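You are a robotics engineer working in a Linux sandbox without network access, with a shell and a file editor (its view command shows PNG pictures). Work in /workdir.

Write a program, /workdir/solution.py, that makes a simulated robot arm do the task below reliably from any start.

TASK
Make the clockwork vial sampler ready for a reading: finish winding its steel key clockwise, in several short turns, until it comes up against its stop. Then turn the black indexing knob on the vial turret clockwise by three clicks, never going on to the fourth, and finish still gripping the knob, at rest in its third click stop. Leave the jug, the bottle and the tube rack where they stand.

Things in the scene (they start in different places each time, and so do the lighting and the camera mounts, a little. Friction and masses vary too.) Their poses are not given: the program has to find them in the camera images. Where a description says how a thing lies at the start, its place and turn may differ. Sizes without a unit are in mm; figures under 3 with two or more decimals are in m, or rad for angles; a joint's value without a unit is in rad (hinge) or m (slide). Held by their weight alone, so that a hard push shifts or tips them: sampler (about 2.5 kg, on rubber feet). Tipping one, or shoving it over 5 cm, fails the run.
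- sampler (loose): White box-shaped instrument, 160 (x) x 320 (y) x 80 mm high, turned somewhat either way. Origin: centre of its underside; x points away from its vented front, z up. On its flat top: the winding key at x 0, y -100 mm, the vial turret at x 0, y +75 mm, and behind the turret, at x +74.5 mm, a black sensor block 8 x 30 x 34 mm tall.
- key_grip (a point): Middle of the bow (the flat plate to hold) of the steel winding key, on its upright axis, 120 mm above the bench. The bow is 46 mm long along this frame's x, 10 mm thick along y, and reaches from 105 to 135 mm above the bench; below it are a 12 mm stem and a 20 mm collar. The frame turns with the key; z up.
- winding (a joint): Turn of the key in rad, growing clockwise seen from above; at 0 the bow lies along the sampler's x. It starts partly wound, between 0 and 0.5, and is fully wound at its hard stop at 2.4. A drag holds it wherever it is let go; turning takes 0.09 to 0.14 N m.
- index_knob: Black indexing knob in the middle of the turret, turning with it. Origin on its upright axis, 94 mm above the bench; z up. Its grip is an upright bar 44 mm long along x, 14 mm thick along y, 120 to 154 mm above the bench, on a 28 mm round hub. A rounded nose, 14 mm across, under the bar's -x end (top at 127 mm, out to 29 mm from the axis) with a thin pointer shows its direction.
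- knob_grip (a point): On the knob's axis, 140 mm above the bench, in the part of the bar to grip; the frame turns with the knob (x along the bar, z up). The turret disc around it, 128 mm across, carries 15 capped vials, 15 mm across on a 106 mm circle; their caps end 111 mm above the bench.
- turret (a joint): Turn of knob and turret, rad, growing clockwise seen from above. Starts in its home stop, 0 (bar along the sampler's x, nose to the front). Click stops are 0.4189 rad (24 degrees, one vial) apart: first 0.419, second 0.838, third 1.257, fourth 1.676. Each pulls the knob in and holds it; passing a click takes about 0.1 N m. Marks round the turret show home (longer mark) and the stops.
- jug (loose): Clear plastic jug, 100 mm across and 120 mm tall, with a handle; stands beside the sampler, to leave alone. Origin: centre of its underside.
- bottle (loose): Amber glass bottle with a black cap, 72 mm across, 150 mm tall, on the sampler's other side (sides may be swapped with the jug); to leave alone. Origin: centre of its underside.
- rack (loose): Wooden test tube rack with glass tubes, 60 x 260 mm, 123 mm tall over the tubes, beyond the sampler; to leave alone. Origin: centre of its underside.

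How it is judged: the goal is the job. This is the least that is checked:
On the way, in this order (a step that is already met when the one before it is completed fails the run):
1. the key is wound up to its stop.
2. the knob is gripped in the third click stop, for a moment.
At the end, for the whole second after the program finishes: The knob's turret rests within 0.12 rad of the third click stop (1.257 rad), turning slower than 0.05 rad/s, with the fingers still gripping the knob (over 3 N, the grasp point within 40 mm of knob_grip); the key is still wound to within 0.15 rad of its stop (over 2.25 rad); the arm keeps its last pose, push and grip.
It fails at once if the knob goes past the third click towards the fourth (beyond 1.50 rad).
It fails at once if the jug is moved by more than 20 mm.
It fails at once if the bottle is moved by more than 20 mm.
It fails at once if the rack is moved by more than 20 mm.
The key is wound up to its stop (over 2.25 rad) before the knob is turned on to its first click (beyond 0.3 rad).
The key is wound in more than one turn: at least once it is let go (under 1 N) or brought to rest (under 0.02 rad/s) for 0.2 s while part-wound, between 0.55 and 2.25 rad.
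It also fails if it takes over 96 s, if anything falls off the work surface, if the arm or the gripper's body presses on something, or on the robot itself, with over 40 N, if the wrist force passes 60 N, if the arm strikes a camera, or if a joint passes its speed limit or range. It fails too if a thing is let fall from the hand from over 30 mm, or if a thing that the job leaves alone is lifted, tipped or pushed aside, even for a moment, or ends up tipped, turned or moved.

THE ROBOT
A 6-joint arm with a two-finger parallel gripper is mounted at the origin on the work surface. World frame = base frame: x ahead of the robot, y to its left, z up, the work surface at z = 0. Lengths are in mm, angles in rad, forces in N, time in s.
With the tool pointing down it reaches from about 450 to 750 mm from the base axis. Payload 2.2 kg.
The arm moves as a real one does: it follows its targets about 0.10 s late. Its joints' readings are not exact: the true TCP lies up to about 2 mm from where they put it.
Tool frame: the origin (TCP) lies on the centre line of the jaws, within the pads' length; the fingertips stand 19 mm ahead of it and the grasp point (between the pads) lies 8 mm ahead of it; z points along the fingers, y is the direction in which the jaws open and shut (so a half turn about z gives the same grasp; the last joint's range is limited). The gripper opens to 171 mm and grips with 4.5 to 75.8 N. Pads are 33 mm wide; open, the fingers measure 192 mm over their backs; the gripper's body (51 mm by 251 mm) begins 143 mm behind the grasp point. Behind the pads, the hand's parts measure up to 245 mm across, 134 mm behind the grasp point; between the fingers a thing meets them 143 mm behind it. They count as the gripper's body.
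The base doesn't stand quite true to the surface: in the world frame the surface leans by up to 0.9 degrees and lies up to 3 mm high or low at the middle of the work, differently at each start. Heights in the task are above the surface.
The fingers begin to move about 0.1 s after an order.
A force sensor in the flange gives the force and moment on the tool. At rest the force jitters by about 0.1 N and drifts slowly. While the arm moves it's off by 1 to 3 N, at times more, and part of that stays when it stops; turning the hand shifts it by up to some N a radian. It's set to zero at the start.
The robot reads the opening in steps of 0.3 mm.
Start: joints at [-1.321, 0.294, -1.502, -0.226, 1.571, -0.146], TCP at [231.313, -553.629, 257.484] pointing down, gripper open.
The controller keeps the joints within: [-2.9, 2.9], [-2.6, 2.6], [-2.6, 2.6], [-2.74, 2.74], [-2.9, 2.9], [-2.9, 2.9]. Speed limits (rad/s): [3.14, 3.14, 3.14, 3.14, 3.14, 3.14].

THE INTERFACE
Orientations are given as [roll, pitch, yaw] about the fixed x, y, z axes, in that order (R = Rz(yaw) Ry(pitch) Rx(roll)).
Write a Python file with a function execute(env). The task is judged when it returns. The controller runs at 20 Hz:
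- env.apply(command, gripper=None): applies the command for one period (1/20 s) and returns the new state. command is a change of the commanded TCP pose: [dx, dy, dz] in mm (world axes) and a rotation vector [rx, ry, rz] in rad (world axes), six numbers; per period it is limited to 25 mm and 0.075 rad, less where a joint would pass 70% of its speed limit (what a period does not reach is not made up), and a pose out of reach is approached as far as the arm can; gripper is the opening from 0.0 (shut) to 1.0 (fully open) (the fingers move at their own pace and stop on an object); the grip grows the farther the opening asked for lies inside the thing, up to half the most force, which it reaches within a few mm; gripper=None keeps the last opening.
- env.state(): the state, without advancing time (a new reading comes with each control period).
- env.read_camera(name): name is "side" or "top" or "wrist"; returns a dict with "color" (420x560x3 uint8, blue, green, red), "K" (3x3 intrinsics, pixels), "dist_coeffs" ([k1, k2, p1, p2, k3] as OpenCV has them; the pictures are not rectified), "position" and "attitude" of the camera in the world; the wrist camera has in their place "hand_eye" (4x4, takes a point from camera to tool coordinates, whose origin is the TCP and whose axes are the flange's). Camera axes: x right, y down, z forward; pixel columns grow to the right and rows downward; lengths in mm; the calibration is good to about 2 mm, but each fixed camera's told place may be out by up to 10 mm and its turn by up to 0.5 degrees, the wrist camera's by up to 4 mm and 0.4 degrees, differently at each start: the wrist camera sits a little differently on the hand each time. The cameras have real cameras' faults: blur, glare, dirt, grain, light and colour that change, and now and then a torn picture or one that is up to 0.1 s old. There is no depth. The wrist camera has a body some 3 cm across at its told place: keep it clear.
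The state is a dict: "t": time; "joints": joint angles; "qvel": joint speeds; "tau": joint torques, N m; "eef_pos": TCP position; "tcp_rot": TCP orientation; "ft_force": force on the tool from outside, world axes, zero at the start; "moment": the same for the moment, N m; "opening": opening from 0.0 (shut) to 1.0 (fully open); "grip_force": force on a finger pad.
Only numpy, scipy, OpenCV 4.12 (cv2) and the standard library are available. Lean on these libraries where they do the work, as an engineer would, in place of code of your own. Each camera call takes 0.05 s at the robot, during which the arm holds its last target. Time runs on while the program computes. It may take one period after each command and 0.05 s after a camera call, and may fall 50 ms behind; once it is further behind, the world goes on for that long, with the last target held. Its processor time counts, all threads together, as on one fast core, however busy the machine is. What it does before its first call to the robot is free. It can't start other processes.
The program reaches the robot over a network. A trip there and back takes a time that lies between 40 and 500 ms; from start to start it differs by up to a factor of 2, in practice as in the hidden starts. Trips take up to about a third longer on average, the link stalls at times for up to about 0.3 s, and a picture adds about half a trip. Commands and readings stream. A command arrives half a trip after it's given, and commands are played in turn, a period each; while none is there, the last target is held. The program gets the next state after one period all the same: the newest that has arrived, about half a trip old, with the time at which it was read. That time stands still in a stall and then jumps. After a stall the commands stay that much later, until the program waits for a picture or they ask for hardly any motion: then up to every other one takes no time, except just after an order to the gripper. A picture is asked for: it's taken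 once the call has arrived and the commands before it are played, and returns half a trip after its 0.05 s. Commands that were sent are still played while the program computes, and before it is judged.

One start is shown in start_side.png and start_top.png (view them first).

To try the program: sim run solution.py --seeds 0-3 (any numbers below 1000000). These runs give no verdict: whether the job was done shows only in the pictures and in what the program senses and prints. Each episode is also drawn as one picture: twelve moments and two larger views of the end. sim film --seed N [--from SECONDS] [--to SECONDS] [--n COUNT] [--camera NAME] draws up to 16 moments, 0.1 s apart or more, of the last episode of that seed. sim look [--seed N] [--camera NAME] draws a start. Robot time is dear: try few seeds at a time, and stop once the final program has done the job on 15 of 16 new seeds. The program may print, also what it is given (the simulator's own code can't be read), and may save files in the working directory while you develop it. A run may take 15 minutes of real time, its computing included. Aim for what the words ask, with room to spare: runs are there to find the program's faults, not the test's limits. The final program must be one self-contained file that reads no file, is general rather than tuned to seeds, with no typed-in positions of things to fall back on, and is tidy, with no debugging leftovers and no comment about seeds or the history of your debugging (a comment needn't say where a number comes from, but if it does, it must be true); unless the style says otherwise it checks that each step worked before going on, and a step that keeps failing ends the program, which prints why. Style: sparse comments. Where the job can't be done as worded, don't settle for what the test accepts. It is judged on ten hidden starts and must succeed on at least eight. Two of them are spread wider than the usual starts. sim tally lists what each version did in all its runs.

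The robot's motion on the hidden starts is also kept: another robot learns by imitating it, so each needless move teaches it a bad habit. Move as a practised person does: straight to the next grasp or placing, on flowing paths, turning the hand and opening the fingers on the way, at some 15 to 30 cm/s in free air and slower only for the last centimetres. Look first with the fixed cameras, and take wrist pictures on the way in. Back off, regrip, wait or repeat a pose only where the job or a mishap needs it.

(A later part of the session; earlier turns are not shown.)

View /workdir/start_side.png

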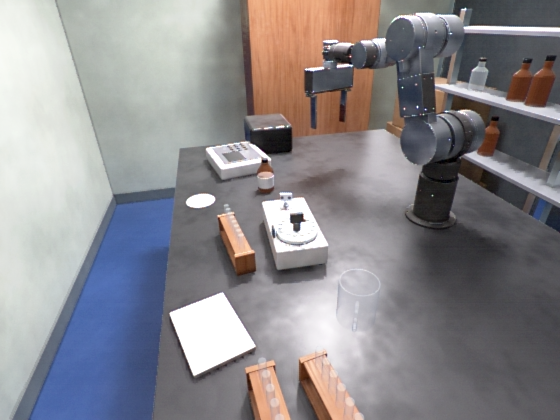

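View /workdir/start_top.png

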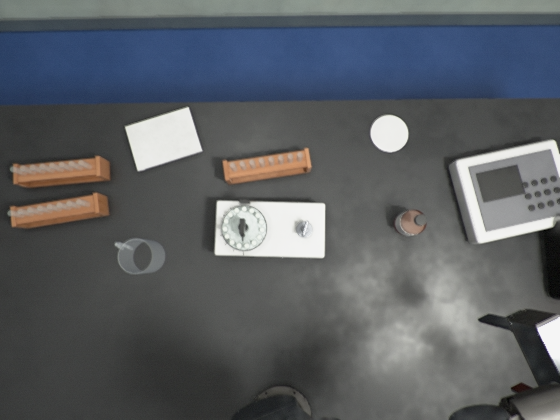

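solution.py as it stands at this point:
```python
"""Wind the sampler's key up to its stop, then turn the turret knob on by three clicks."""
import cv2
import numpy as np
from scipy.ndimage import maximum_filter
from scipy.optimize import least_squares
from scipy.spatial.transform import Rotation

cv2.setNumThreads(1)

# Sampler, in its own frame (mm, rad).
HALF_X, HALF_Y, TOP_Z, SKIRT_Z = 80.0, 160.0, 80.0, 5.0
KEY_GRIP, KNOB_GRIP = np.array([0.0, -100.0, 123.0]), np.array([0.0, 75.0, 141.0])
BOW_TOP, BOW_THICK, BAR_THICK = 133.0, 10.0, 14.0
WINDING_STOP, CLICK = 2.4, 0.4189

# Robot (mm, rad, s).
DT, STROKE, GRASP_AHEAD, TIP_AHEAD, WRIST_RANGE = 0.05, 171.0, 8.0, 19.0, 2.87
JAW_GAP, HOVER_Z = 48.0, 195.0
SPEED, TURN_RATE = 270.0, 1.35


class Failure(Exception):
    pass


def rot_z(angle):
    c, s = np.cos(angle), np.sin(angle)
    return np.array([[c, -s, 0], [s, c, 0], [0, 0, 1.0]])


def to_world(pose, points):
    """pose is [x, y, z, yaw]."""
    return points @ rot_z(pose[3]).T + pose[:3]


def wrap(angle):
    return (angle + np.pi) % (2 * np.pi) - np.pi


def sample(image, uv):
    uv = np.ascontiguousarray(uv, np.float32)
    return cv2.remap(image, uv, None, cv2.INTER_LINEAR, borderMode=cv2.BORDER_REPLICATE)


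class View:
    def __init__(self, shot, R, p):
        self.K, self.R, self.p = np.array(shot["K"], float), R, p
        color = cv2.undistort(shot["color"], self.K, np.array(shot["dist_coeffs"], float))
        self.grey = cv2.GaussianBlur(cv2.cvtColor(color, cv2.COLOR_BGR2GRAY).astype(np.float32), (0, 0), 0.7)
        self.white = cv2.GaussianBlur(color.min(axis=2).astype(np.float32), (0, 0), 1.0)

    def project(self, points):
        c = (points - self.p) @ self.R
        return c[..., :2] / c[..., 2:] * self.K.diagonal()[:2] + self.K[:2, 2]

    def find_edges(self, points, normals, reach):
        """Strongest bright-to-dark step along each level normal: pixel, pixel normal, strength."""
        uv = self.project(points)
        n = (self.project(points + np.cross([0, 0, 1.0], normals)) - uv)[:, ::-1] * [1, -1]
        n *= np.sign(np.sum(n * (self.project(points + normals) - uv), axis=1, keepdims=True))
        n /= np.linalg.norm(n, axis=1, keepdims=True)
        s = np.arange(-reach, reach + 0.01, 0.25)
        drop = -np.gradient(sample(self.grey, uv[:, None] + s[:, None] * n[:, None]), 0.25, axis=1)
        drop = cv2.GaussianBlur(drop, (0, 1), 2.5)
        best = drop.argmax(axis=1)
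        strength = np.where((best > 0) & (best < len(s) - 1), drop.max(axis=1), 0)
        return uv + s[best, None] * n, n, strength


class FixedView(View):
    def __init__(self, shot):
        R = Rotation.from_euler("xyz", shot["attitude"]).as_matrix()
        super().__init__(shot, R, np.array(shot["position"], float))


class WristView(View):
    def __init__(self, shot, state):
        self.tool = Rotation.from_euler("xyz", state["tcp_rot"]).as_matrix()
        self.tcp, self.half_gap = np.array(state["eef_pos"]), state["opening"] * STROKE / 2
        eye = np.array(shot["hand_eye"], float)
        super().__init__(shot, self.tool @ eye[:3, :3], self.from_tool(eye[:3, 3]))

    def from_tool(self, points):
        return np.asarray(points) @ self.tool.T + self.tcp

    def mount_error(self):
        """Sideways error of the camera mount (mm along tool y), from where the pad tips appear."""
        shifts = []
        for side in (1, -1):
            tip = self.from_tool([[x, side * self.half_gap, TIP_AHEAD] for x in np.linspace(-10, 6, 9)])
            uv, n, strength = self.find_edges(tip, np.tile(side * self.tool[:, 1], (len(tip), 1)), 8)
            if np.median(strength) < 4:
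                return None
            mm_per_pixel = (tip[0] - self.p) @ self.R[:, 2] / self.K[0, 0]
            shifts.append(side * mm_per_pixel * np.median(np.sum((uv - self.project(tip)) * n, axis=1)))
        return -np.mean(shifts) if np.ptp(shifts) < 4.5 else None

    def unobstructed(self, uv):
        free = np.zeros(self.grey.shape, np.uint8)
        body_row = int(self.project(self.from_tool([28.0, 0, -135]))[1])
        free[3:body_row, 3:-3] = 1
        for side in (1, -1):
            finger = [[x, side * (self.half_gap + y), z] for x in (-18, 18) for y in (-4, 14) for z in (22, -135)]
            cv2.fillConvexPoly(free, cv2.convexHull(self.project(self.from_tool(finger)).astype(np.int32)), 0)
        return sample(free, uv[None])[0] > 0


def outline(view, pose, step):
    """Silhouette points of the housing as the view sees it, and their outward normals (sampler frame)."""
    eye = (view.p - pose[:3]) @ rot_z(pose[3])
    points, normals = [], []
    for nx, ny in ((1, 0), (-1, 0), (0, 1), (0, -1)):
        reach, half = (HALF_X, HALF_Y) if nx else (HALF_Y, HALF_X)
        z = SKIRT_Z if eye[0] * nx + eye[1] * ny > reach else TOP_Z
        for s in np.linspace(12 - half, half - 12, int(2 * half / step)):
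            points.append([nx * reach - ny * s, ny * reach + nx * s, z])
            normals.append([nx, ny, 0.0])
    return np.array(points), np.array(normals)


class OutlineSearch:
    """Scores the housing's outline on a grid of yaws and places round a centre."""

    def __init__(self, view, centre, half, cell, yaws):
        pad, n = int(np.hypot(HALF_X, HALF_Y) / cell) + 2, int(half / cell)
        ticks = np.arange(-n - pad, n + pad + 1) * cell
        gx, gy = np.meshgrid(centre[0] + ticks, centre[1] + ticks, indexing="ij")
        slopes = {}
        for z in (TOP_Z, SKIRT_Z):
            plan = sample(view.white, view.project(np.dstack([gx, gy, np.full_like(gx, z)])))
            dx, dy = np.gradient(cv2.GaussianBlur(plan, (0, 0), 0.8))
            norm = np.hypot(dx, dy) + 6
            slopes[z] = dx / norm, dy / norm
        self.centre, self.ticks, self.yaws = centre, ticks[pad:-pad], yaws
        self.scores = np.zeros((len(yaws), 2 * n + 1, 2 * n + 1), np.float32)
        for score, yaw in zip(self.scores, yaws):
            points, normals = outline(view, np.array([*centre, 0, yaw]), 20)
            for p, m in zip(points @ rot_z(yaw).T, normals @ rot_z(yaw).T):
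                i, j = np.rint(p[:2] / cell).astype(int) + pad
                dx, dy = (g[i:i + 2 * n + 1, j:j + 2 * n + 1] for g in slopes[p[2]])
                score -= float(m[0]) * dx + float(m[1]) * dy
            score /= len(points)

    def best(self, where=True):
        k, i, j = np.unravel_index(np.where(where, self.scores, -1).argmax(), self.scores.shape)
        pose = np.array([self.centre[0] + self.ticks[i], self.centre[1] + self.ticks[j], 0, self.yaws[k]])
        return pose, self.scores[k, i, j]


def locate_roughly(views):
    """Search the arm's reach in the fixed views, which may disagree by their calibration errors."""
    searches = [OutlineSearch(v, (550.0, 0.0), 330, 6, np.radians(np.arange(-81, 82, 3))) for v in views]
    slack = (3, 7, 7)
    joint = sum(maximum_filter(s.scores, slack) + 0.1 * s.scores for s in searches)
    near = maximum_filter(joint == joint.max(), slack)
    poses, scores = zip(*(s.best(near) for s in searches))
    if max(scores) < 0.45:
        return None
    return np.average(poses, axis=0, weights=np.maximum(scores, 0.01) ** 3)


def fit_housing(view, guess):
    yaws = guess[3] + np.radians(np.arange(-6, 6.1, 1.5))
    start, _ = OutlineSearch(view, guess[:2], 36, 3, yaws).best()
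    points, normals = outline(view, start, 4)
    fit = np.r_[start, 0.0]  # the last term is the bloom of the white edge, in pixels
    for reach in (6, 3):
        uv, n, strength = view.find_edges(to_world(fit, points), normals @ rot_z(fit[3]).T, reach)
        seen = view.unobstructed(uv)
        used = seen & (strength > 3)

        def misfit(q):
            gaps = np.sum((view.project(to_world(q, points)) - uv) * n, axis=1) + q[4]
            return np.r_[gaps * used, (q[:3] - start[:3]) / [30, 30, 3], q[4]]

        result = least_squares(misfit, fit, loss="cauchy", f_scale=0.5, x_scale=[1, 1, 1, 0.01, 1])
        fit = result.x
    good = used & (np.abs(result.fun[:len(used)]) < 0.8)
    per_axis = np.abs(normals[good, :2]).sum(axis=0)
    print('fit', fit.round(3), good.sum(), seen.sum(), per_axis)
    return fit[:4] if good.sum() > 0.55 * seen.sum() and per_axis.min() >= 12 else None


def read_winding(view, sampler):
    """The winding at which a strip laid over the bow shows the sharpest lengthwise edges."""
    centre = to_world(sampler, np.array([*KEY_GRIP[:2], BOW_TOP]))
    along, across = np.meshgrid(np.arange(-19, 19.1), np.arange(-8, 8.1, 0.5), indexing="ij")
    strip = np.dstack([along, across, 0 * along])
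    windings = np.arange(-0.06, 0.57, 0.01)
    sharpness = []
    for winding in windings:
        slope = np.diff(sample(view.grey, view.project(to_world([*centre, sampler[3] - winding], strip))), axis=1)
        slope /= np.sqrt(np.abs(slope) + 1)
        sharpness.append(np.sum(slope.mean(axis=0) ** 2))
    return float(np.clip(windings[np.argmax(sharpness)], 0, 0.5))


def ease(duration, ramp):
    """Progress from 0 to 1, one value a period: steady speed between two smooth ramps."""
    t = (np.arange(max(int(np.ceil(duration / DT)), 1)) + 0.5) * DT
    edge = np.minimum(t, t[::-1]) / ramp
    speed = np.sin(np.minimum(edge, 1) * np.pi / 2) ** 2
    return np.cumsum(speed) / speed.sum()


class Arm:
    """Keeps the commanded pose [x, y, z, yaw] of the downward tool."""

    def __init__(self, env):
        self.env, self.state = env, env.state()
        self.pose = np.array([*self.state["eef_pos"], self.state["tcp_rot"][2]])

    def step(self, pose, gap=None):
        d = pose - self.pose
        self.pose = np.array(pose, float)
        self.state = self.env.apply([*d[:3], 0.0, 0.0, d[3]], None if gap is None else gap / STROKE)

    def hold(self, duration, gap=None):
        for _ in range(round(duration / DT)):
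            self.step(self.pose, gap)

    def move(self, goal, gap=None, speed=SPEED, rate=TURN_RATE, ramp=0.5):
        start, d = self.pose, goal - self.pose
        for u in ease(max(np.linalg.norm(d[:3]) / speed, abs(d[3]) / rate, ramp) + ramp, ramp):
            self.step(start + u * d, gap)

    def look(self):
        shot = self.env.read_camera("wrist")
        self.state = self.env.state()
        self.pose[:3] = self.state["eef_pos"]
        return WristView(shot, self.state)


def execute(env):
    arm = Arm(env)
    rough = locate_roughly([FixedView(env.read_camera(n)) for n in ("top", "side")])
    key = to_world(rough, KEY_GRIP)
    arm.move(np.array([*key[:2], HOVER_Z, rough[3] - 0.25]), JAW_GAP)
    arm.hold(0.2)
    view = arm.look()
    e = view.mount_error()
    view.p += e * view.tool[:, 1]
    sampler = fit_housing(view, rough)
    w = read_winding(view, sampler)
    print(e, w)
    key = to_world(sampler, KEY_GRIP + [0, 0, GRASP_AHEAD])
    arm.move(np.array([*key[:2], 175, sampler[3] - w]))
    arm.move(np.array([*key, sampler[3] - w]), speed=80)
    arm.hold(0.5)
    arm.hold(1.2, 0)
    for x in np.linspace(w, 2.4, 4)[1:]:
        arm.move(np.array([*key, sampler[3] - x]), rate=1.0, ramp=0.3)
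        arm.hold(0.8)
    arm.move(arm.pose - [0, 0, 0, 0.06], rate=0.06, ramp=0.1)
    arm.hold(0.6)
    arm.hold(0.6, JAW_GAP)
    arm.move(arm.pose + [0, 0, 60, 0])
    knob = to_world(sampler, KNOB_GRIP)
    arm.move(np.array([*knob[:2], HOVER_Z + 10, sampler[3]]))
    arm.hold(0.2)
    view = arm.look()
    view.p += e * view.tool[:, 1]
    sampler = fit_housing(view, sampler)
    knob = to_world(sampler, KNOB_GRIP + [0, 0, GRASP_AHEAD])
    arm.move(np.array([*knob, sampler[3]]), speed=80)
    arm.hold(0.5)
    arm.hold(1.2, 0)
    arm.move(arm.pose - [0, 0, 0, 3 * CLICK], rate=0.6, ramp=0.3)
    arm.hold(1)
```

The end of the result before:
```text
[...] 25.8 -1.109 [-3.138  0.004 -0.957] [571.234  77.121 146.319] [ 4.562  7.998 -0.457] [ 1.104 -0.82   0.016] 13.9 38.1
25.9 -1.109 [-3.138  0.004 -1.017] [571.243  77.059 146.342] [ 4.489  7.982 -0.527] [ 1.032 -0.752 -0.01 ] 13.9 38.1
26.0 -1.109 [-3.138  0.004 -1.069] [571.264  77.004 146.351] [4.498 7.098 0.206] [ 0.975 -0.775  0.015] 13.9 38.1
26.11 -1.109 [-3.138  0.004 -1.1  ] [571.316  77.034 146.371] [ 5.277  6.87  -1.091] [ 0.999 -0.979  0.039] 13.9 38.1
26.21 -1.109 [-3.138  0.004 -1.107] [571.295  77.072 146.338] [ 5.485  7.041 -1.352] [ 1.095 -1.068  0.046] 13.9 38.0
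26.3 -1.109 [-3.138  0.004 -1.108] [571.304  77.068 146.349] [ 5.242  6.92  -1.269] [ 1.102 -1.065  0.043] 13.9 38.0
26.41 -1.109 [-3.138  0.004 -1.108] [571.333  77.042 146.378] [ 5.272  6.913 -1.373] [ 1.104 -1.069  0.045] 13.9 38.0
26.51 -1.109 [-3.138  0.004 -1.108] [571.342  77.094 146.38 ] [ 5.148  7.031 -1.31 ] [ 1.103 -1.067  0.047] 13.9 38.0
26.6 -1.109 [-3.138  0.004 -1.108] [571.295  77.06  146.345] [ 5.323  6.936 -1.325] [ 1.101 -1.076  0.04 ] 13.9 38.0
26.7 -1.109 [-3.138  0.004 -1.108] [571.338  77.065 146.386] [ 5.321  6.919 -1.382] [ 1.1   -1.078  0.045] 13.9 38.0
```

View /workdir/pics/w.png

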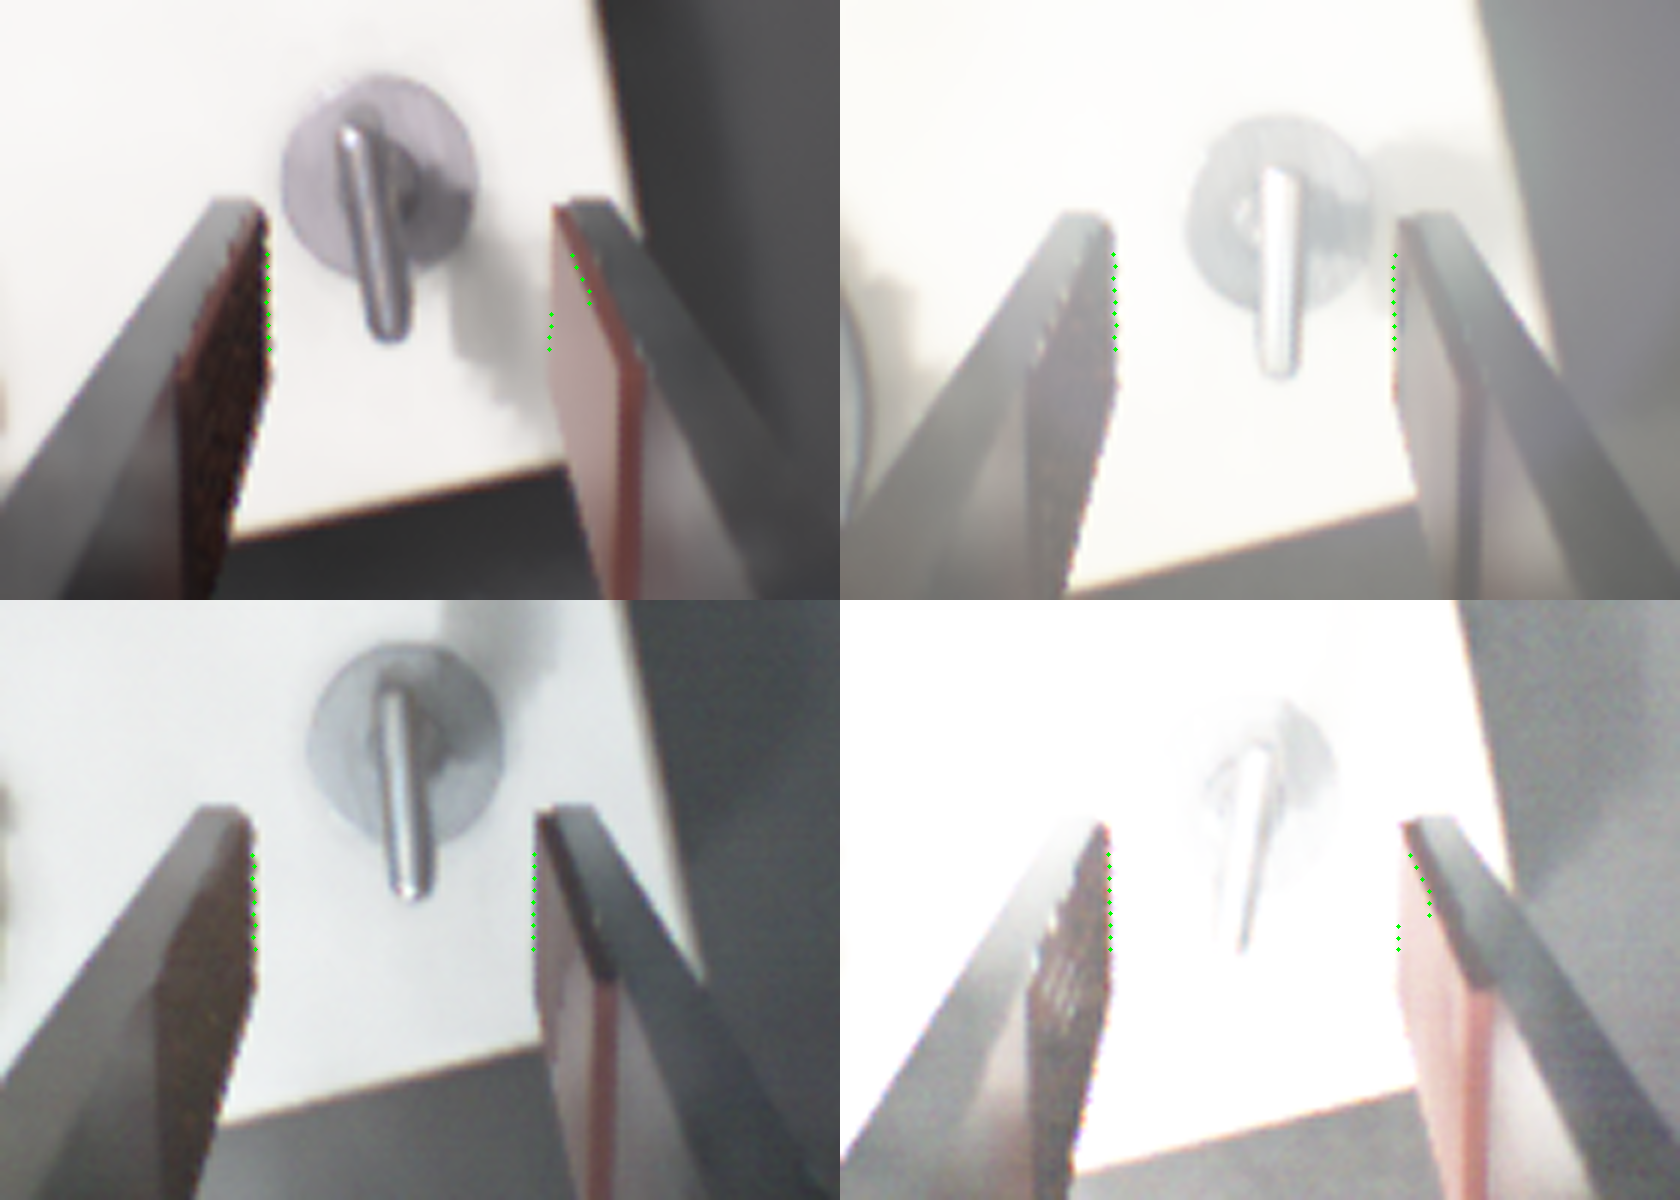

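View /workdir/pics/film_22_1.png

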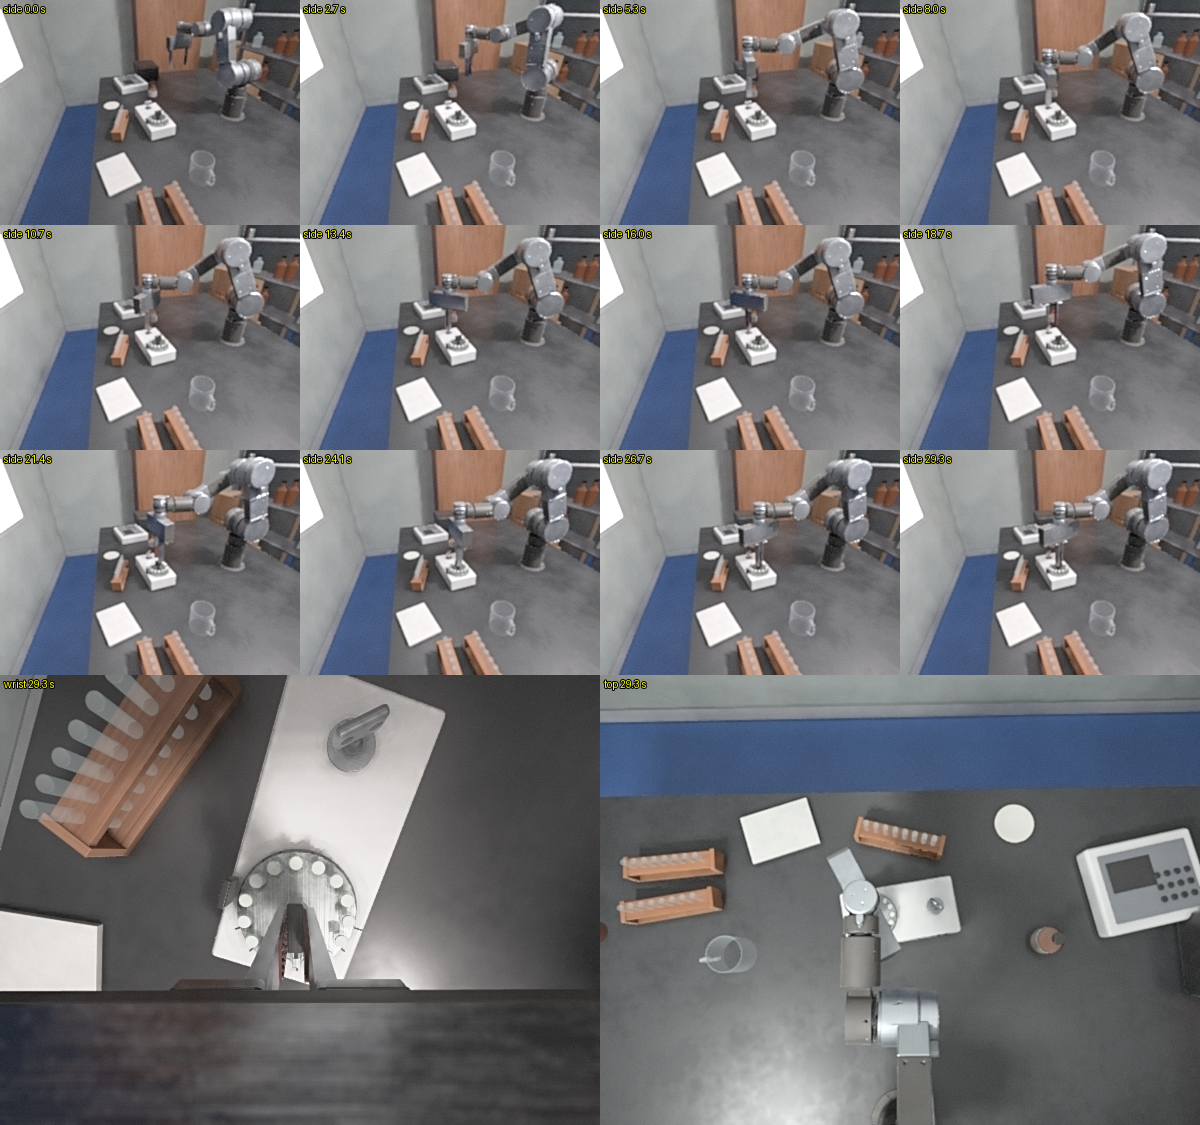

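```bash
cd /workdir; cat > t6.py <<'E'
import pickle,glob
from solution import *
np.set_printoptions(precision=3,suppress=True,linewidth=200)
S=[l[-1] for f in glob.glob('data/r_*')+glob.glob('data/e_*') for l in pickle.load(open(f,'rb'))['log']]
q=np.array([s['joints'] for s in S]);P=np.array([s['eef_pos'] for s in S])
def fk(x,q2,q3): return np.array([x[0]*np.sin(q2)+x[1]*np.sin(q2-q3)+x[2], x[0]*np.cos(q2)+x[1]*np.cos(q2-q3)+x[3]])
rr=P[:,0]*np.cos(q[:,0])+P[:,1]*np.sin(q[:,0])
f=least_squares(lambda x:(fk(x,q[:,1],q[:,2])-[rr,P[:,2]]).ravel(),[400,400,100,0],loss='soft_l1');print(f.x,np.median(abs(f.fun)))
for r in (330,360,400,450,700,750,780):
  for z in (130,200,240):
    g=least_squares(lambda a:fk(f.x,*a)-[np.sqrt(r*r-87.5**2),z],[0,-1.5]);print(r,z,g.x,round(g.cost,2),end=' | ')
  print()
for fn in ('data/r_4586_90.pkl','data/r_4546_98.pkl'):
    d=pickle.load(open(fn,'rb'));S=[l[2] for l in d['log']]
    S=[s for s in S if s['grip_force']>10 and abs(s['opening']*171-14)<1]
    th=S[0]['tcp_rot'][2]-np.array([s['tcp_rot'][2] for s in S]);m=np.array([s['moment'][2] for s in S]);k=(th>.03)&(th<1.22);th=th[k];m=m[k]
    A=np.c_[np.sin(2*np.pi*th/CLICK),np.cos(2*np.pi*th/CLICK),th,th*0+1];c=np.linalg.lstsq(A,m)[0];print(c,np.arctan2(-c[1],c[0])*CLICK/2/np.pi,np.std(A@c-m))
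for fn in glob.glob('data/p*'):
    d=pickle.load(open(fn,'rb'))
    ss=[OutlineSearch(FixedView(d[n]),(550.,0.),330,6,np.radians(np.arange(-81,82,3))) for n in('top','side')]
    j=sum(maximum_filter(s.scores,(3,7,7))+.1*s.scores for s in ss); near=maximum_filter(j==j.max(),(7,13,13))
    print(j.max().round(2),j[~near].max().round(2),[(s.scores[near].max().round(2).item(),s.scores[~near].max().round(2).item()) for s in ss])
E
python3 t6.py
```

```text
[313.983 285.447 223.982  20.39 ] 0.25689019761992427
330 130 [-0.429 -2.664] 0.0 | 330 200 [-0.613 -2.458] 0.0 | 330 240 [-0.648 -2.327] 0.0 | 
360 130 [-0.276 -2.587] 0.0 | 360 200 [-0.469 -2.4  ] 0.0 | 360 240 [-0.517 -2.276] 0.0 | 
400 130 [-0.111 -2.471] 0.0 | 400 200 [-0.299 -2.305] 0.0 | 400 240 [-0.355 -2.191] 0.0 | 
450 130 [ 0.056 -2.31 ] 0.0 | 450 200 [-0.113 -2.166] 0.0 | 450 240 [-0.171 -2.062] 0.0 | 
700 130 [ 0.743 -1.269] 0.0 | 700 200 [ 0.663 -1.148] 0.0 | 700 240 [ 0.638 -1.048] 0.0 | 
750 130 [ 0.91  -0.957] 0.0 | 750 200 [ 0.854 -0.811] 0.0 | 750 240 [ 0.849 -0.679] 0.0 | 
780 130 [ 1.036 -0.712] 0.0 | 780 200 [ 1.01  -0.516] 0.0 | 780 240 [ 1.054 -0.288] 0.0 | 
[ 0.08  -0.005 -0.066  0.157] 0.0038492342426648045 0.007200029027431974
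[0.08  0.001 0.022 0.013] -0.0005641806343364477 0.005188864395862804
1.7 1.28 [(0.8600000143051147, 0.5299999713897705), (0.75, 0.6000000238418579)]
1.77 1.26 [(0.8700000047683716, 0.5099999904632568), (0.7400000095367432, 0.550000011920929)]
1.26 0.98 [(0.3799999952316284, 0.3799999952316284), (0.7799999713897705, 0.6600000262260437)]
1.89 1.22 [(0.8899999856948853, 0.5400000214576721), (0.8299999833106995, 0.5699999928474426)]
1.84 1.27 [(0.8600000143051147, 0.5299999713897705), (0.8100000023841858, 0.5899999737739563)]
1.82 1.29 [(0.8600000143051147, 0.5099999904632568), (0.8199999928474426, 0.5799999833106995)]
1.73 1.21 [(0.8700000047683716, 0.5299999713897705), (0.7099999785423279, 0.6100000143051147)]
1.61 1.18 [(0.8500000238418579, 0.5299999713897705), (0.6399999856948853, 0.5400000214576721)]
1.84 1.18 [(0.8799999952316284, 0.5400000214576721), (0.7900000214576721, 0.5899999737739563)]
1.75 1.23 [(0.8600000143051147, 0.5199999809265137), (0.7300000190734863, 0.5699999928474426)]
1.81 1.18 [(0.8799999952316284, 0.5299999713897705), (0.7599999904632568, 0.5699999928474426)]
1.63 1.19 [(0.8799999952316284, 0.5400000214576721), (0.6000000238418579, 0.5)]
1.73 1.17 [(0.8500000238418579, 0.5), (0.7300000190734863, 0.5099999904632568)]
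1.78 1.3 [(0.8600000143051147, 0.5), (0.7599999904632568, 0.5699999928474426)]
```

```bash
cd /workdir; python3 - <<'E'
s=open('solution.py').read()
old=s[s.index("        self.centre, self.ticks, self.yaws = centre"):s.index("    def best(self")]
new='''        plan = sample(view.grey, view.project(np.dstack([gx, gy, np.full_like(gx, KNOB_GRIP[2])])))
        dark = cv2.GaussianBlur(plan, (0, 0), 30 / cell) - cv2.GaussianBlur(plan, (0, 0), 6 / cell)
        dark /= np.abs(dark) + 20

        def shifted(grid, point):
            i, j = np.rint(point[:2] / cell).astype(int) + pad
            return grid[i:i + 2 * n + 1, j:j + 2 * n + 1]

        self.centre, self.ticks, self.yaws = centre, ticks[pad:-pad], yaws
        self.scores = np.zeros((len(yaws), 2 * n + 1, 2 * n + 1), np.float32)
        for score, yaw in zip(self.scores, yaws):
            R = rot_z(yaw)
            points, normals = outline(view, np.array([*centre, 0, yaw]), 12, 12)
            for p, m in zip(points @ R.T, (normals @ R.T).tolist()):
                dx, dy = slopes[p[2]]
                score -= m[0] * shifted(dx, p) + m[1] * shifted(dy, p)
            score *= 0.8 / len(points)
            score += 0.25 * shifted(dark, R @ KNOB_GRIP)

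'''
s=s.replace(old,new)
s=s.replace("def outline(view, pose, step):","def outline(view, pose, per_side, per_end):").replace("reach, half = (HALF_X, HALF_Y) if nx else (HALF_Y, HALF_X)","reach, half, count = (HALF_X, HALF_Y, per_side) if nx else (HALF_Y, HALF_X, per_end)").replace("int(2 * half / step)","count").replace("outline(view, start, 4)","outline(view, start, 80, 40)")
s=s.replace('"""Scores the housing\'s outline on','"""Scores the housing\'s outline and its black knob on')
open('solution.py','w').write(s)
E
cat > t7.py <<'E'
import pickle,glob,solution
from solution import *
for sk in (0.,5.,10.):
  solution.SKIRT_Z=sk; R=[]
  for fn in glob.glob('data/p*'):
    d=pickle.load(open(fn,'rb'))
    ss=[OutlineSearch(FixedView(d[n]),(550.,0.),330,6,np.radians(np.arange(-81,82,3))) for n in('top','side')]
    j=sum(maximum_filter(s.scores,(3,7,7))+.1*s.scores for s in ss); near=maximum_filter(j==j.max(),(7,13,13))
    R.append([j.max(),j[~near].max(),*[x for s in ss for x in (s.scores[near].max(),s.scores[~near].max())]])
  print(sk,np.mean(R,0).round(2))
  if sk==5: print(np.round(R,2))
E
python3 t7.py
```

```text
0.0 [1.74 1.35 0.86 0.57 0.73 0.54]
5.0 [1.78 1.38 0.86 0.57 0.78 0.56]
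[[1.77 1.39 0.88 0.56 0.76 0.61]
 [1.81 1.41 0.9  0.65 0.75 0.49]
 [1.26 0.99 0.35 0.32 0.81 0.53]
 [1.94 1.45 0.91 0.6  0.85 0.59]
 [1.9  1.51 0.9  0.62 0.83 0.6 ]
 [1.86 1.4  0.88 0.57 0.83 0.57]
 [1.78 1.39 0.9  0.61 0.73 0.53]
 [1.7  1.26 0.87 0.56 0.7  0.51]
 [1.89 1.42 0.91 0.6  0.81 0.56]
 [1.85 1.47 0.9  0.59 0.79 0.61]
 [1.89 1.38 0.91 0.55 0.81 0.53]
 [1.72 1.39 0.9  0.62 0.67 0.56]
 [1.77 1.38 0.88 0.57 0.74 0.56]
 [1.83 1.49 0.89 0.59 0.78 0.6 ]]
10.0 [1.81 1.41 0.86 0.57 0.8  0.57]
```

```bash
cd /workdir; python3 - <<'E'
s=open('solution.py').read()
s=s.replace("80.0, 160.0, 80.0, 5.0","80.0, 160.0, 80.0, 8.0")
s=s.replace("WINDING_STOP, CLICK = 2.4, 0.4189","MOST_PREWOUND, WINDING_STOP, CLICK = 0.5, 2.4, 0.4189")
s=s.replace("""JAW_GAP, HOVER_Z = 48.0, 195.0
SPEED, TURN_RATE = 270.0, 1.35
""","""JAW_GAP, HOVER_Z = 48.0, 195.0
SPEED, TURN_RATE = 270.0, 1.42

WINDING_TURNS, CLICKS = 3, 3
STOP_OVERTRAVEL, STOP_MOMENT = 0.035, 0.12  # rad, N m above the key's drag
TRIES = 3
""")
old=s[s.index("    def mount_error"):s.index("    def unobstructed")]
s=s.replace(old,'''    def mount_error(self):
        """Sideways error of the camera mount (mm along tool y), from the pads' tips against the white top."""
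        shifts = np.arange(-7, 7.01, 0.25)
        drops = []
        for side in (1, -1):
            tips = [[[x, side * self.half_gap + s, TIP_AHEAD] for s in shifts] for x in np.linspace(-12, 3, 12)]
            profile = sample(self.white, self.project(self.from_tool(tips))).mean(axis=0)
            drops.append(np.maximum(-side * np.gradient(profile, shifts), 0))
        both = np.sqrt(np.prod([maximum_filter(d, 5) + d for d in drops], axis=0)) / 2
        return -shifts[both.argmax()] if both.max() > 3 else 0.0

''')
s=s.replace("    print('fit', fit.round(3), good.sum(), seen.sum(), per_axis)\n","")
s=s.replace("""    return fit[:4] if good.sum() > 0.55 * seen.sum() and per_axis.min() >= 12 else None
""","""    trusted = good.sum() > max(0.7 * used.sum(), 0.4 * seen.sum()) and per_axis.min() >= 12 and abs(fit[2]) < 14
    return fit[:4] if trusted else None
""")
s=s.replace("np.arange(-0.06, 0.57, 0.01)","np.arange(-0.06, MOST_PREWOUND + 0.07, 0.01)").replace("sharpness)], 0, 0.5)","sharpness)], 0, MOST_PREWOUND)")
s=s[:s.index("def ease(")]+'''def duration(delta, speed=SPEED, rate=TURN_RATE, ramp=0.5):
    return max(np.linalg.norm(delta[:3]) / speed, abs(delta[3]) / rate, ramp) + ramp


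def glide(delta, time, ramp_up, ramp_down, delay=0.0):
    """Steps, one a period, that cover delta at a steady speed between two smooth ramps."""
    t = (np.arange(int(np.ceil(time / DT))) + 0.5) * DT
    speed = np.sin(np.minimum(np.minimum(t / ramp_up, t[::-1] / ramp_down), 1) * np.pi / 2) ** 2
    return np.outer(np.r_[np.zeros(round(delay / DT)), speed / speed.sum()], delta)


def blend(*glides):
    steps = np.zeros((max(map(len, glides)), 4))
    for part in glides:
        steps[:len(part)] += part
    return steps


class Arm:
    """Keeps the commanded pose [x, y, z, yaw] of the downward tool, and the readings since the last grip."""

    def __init__(self, env):
        self.env, self.state = env, env.state()
        (x, y, z), yaw = self.state["eef_pos"], self.state["tcp_rot"][2]
        self.pose = np.array([x, y, z, yaw])
        base_angle = self.state["joints"][0]
        self.side_offset = y * np.cos(base_angle) - x * np.sin(base_angle)
        self.felt = []

    @property
    def yaw(self):
        return self.pose[3] + wrap(self.state["tcp_rot"][2] - self.pose[3])

    @property
    def gap(self):
        return self.state["opening"] * STROKE

    @property
    def moment(self):
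        return self.state["moment"][2]

    def step(self, delta=(0.0, 0.0, 0.0, 0.0), gap=None):
        self.pose = self.pose + delta
        self.state = self.env.apply([*delta[:3], 0.0, 0.0, delta[3]], None if gap is None else gap / STROKE)
        self.felt.append((self.yaw, self.moment))

    def hold(self, time):
        for _ in range(round(time / DT)):
            self.step()

    def wait_for(self, condition, timeout=2.0, gap=None):
        for _ in range(round(timeout / DT)):
            self.step(gap=gap)
            if condition():
                return True
        return False

    def settle(self):
        self.wait_for(lambda: abs(self.yaw - self.pose[3]) < 0.01 and abs(self.state["qvel"][5]) < 0.025, 1.5)

    def travel(self, steps, gap=None):
        force = self.state["ft_force"]
        for delta in steps:
            self.step(delta, gap)
            force = 0.95 * force + 0.05 * self.state["ft_force"]
            if np.linalg.norm(self.state["ft_force"] - force) > 18:
                self.rise()
                raise Failure("the hand ran into something")

    def rise(self):
        for delta in glide([0, 0, max(HOVER_Z - self.pose[2], 20), 0], 0.8, 0.2, 0.4):
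            self.step(delta)

    def grip_yaw(self, place, direction, sweep):
        """The nearest yaw along direction from which the last joint can still turn through sweep."""
        base_angle = np.arctan2(place[1], place[0]) - np.arcsin(self.side_offset / np.hypot(*place[:2]))
        yaws = [direction + k * np.pi for k in range(-2, 3)]
        yaws = [y for y in yaws if -WRIST_RANGE < base_angle - y < WRIST_RANGE - sweep]
        if not yaws:
            raise Failure("the wrist has no room for the turn")
        return min(yaws, key=lambda y: abs(y - self.pose[3]))

    def hover(self, place, yaw):
        """Go to above place; from a grip, rise first and bend the path over once the fingers are clear."""
        delta = np.array([*place[:2], HOVER_Z, yaw]) - self.pose
        if delta[2] < 20:
            steps = glide(delta, duration(delta) + 0.1, 0.5, 0.7)
        else:
            level = delta * [1, 1, 0, 1]
            steps = blend(glide(delta - level, 0.8, 0.25, 0.5), glide(level, duration(level, ramp=0.4), 0.35, 0.45, 0.3))
        self.travel(steps, JAW_GAP)

    def look(self):
        self.hold(0.2)
        shot = self.env.read_camera("wrist")
        self.state = self.env.state()
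        self.pose = np.array([*self.state["eef_pos"], self.yaw])
        return WristView(shot, self.state)

    def grasp(self, place, yaw, thickness):
        """Line up in the first part of the descent, slow down for the last, and close."""
        delta = np.array([*place[:2], place[2] + GRASP_AHEAD, yaw]) - self.pose
        level = delta * [1, 1, 0, 1]
        time = duration(level, speed=120, ramp=0.25)
        self.travel(blend(glide(level, time, 0.25, 0.25), glide(delta - level, 1.0, 0.3, 0.65, time - 0.5)))
        self.wait_for(lambda: self.state["grip_force"] > 20, gap=0.0)
        self.felt = []
        return self.holds(thickness)

    def holds(self, thickness):
        return self.state["grip_force"] > 15 and abs(self.gap - thickness) < 3.5

    def release(self):
        if not self.wait_for(lambda: self.state["grip_force"] < 1, gap=JAW_GAP):
            raise Failure("the fingers did not open")

    def turn_to(self, yaw, rate, ramp_down=0.3):
        """Turn in place, giving way to where the axle holds the hand. False if the turn is blocked."""
        turn = yaw - self.pose[3]
        moment = self.moment
        for delta in glide([0, 0, 0, turn], max(abs(turn) / rate, 0.2) + (0.3 + ramp_down) / 2, 0.3, ramp_down):
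            delta[:3] = np.clip(0.1 * (self.state["eef_pos"] - self.pose[:3]), -0.3, 0.3)
            self.step(delta)
            if self.moment - moment > 0.5:
                return False
        return True


def find_sampler(env):
    for _ in range(TRIES):
        views = [FixedView(env.read_camera(name)) for name in ("top", "side")]
        sampler = locate_roughly(views)
        if sampler is not None:
            return sampler, views
    raise Failure("the fixed cameras do not show the sampler")


def grasp_key(arm, sampler, fixed_views):
    """Returns the sampler's pose, the camera's mount error, and the hand's yaw at zero winding."""
    for attempt in range(TRIES + 1):
        key = to_world(sampler, KEY_GRIP)
        zero_yaw = arm.grip_yaw(key, sampler[3], WINDING_STOP + 0.1, MOST_PREWOUND / 4)
        if attempt:  # a new viewpoint moves the glare
            key = key + rot_z(zero_yaw + attempt * np.pi / 2) @ [0, 20.0, 0]
        arm.hover(key, zero_yaw - MOST_PREWOUND / 2)
        view = arm.look()
        mount_error = view.mount_error()
        view.p += mount_error * view.tool[:, 1]
        fit = fit_housing(view, sampler)
        if fit is None:
            again = locate_roughly([*fixed_views, view])
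            sampler = sampler if again is None else again
            continue
        zero_yaw, sampler = zero_yaw + fit[3] - sampler[3], fit
        if arm.grasp(to_world(sampler, KEY_GRIP), zero_yaw - read_winding(view, sampler), BOW_THICK):
            return sampler, mount_error, zero_yaw
        arm.release()
    raise Failure("could not find and grip the key")


def wind_key(arm, zero_yaw):
    stop_yaw = zero_yaw - WINDING_STOP
    for yaw in np.linspace(arm.pose[3], stop_yaw, WINDING_TURNS + 1)[1:-1]:
        if not arm.turn_to(yaw, 1.2) or not arm.holds(BOW_THICK):
            raise Failure("the key jammed or slipped before its stop")
        arm.hold(0.55)
    for nudge in range(1, 6):
        arm.turn_to(stop_yaw - nudge * STOP_OVERTRAVEL, 1.2, 0.7 if nudge == 1 else 0.3)
        arm.settle()
        yaws, moments = np.transpose(arm.felt)
        drag = np.median(moments[np.argsort(np.abs(yaws - stop_yaw - 0.15))[:7]])
        if arm.moment - drag > STOP_MOMENT:
            break
    else:
        raise Failure("the key's stop was not felt")
    winding = zero_yaw - arm.yaw
    if winding < WINDING_STOP - 0.1 or not arm.holds(BOW_THICK):
        raise Failure(f"the key jammed or slipped at {winding:.2f} rad")
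    print(f"key against its stop: hand at {winding:.2f} rad, {arm.moment - drag:.2f} N m over the drag")
    arm.release()


def grasp_knob(arm, sampler, mount_error):
    for _ in range(TRIES):
        knob = to_world(sampler, KNOB_GRIP)
        yaw = arm.grip_yaw(knob, sampler[3], CLICKS * CLICK + 0.15)
        arm.hover(knob, yaw)
        view = arm.look()
        view.p += mount_error * view.tool[:, 1]
        fit = fit_housing(view, sampler)
        if fit is not None:
            yaw, sampler = yaw + fit[3] - sampler[3], fit
        if arm.grasp(to_world(sampler, KNOB_GRIP), yaw, BAR_THICK):
            return
        arm.release()
    raise Failure("could not grip the knob")


def index_turret(arm):
    home_yaw = arm.pose[3]
    free = arm.turn_to(home_yaw - CLICKS * CLICK, 0.7, 0.5)
    arm.settle()
    if not free or not arm.holds(BAR_THICK):
        raise Failure("the knob jammed or slipped")

    # The clicks show as one wave of the moment per stop; its phase tells where the stops lie.
    yaws, moments = np.transpose(arm.felt)
    phase = 2 * np.pi * (home_yaw - yaws) / CLICK
    terms = np.c_[np.sin(phase), np.cos(phase), phase, np.ones_like(phase)]
    moving = (phase > 0.4) & (phase < 2 * np.pi * CLICKS - 0.4)
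    a, b = np.linalg.lstsq(terms[moving], moments[moving], rcond=None)[0][:2]
    if np.hypot(a, b) < 0.025:
        raise Failure("the knob's clicks were not felt")
    short = np.arctan2(-b, a) * CLICK / (2 * np.pi)
    if abs(short) > 0.13:
        raise Failure("the click stops are not where the cameras put them")
    if abs(short) > 0.04:
        arm.turn_to(arm.pose[3] - short, 0.3)
        arm.settle()
    print(f"knob held in click stop {CLICKS}: turned {home_yaw - arm.yaw:.3f} rad, "
          f"stop felt at {CLICKS * CLICK + short:.3f} rad, clicks of {np.hypot(a, b):.2f} N m")


def execute(env):
    arm = Arm(env)
    try:
        sampler, mount_error, zero_yaw = grasp_key(arm, *find_sampler(env))
        wind_key(arm, zero_yaw)
        grasp_knob(arm, sampler, mount_error)
        index_turret(arm)
    except Failure as failure:
        print("stopped:", failure)
'''
s=s.replace("WINDING_STOP + 0.1, MOST_PREWOUND / 4)","WINDING_STOP + 0.1)")
open('solution.py','w').write(s)
E
cat > t8.py <<'E'
import pickle,glob
from solution import *
for f in sorted(glob.glob('data/r_*')):
    d=pickle.load(open(f,'rb')); n,c,s=d['shots'][2]; print(f,WristView(c,s).mount_error())
for f in sorted(glob.glob('data/e_*')):
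    d=pickle.load(open(f,'rb')); print(f,[WristView(c,s).mount_error().item() for c,s in d['shots']])
E
python3 t8.py
```

```text
data/r_4516_10.pkl -0.75
data/r_4546_98.pkl -1.75
data/r_4586_90.pkl 1.5
data/r_4657_-144.pkl -2.0
data/e_423_-114.pkl [-1.75, -1.75, -1.75, -1.75, -1.5]
data/e_441_56.pkl [-1.0, -1.0, -1.0, -1.0, -1.0]
data/e_476_-13.pkl [-2.25, -2.25, -2.25, -2.25, -2.25]
data/e_582_9.pkl [1.75, 2.0, 2.0, 1.75, 1.75]
```

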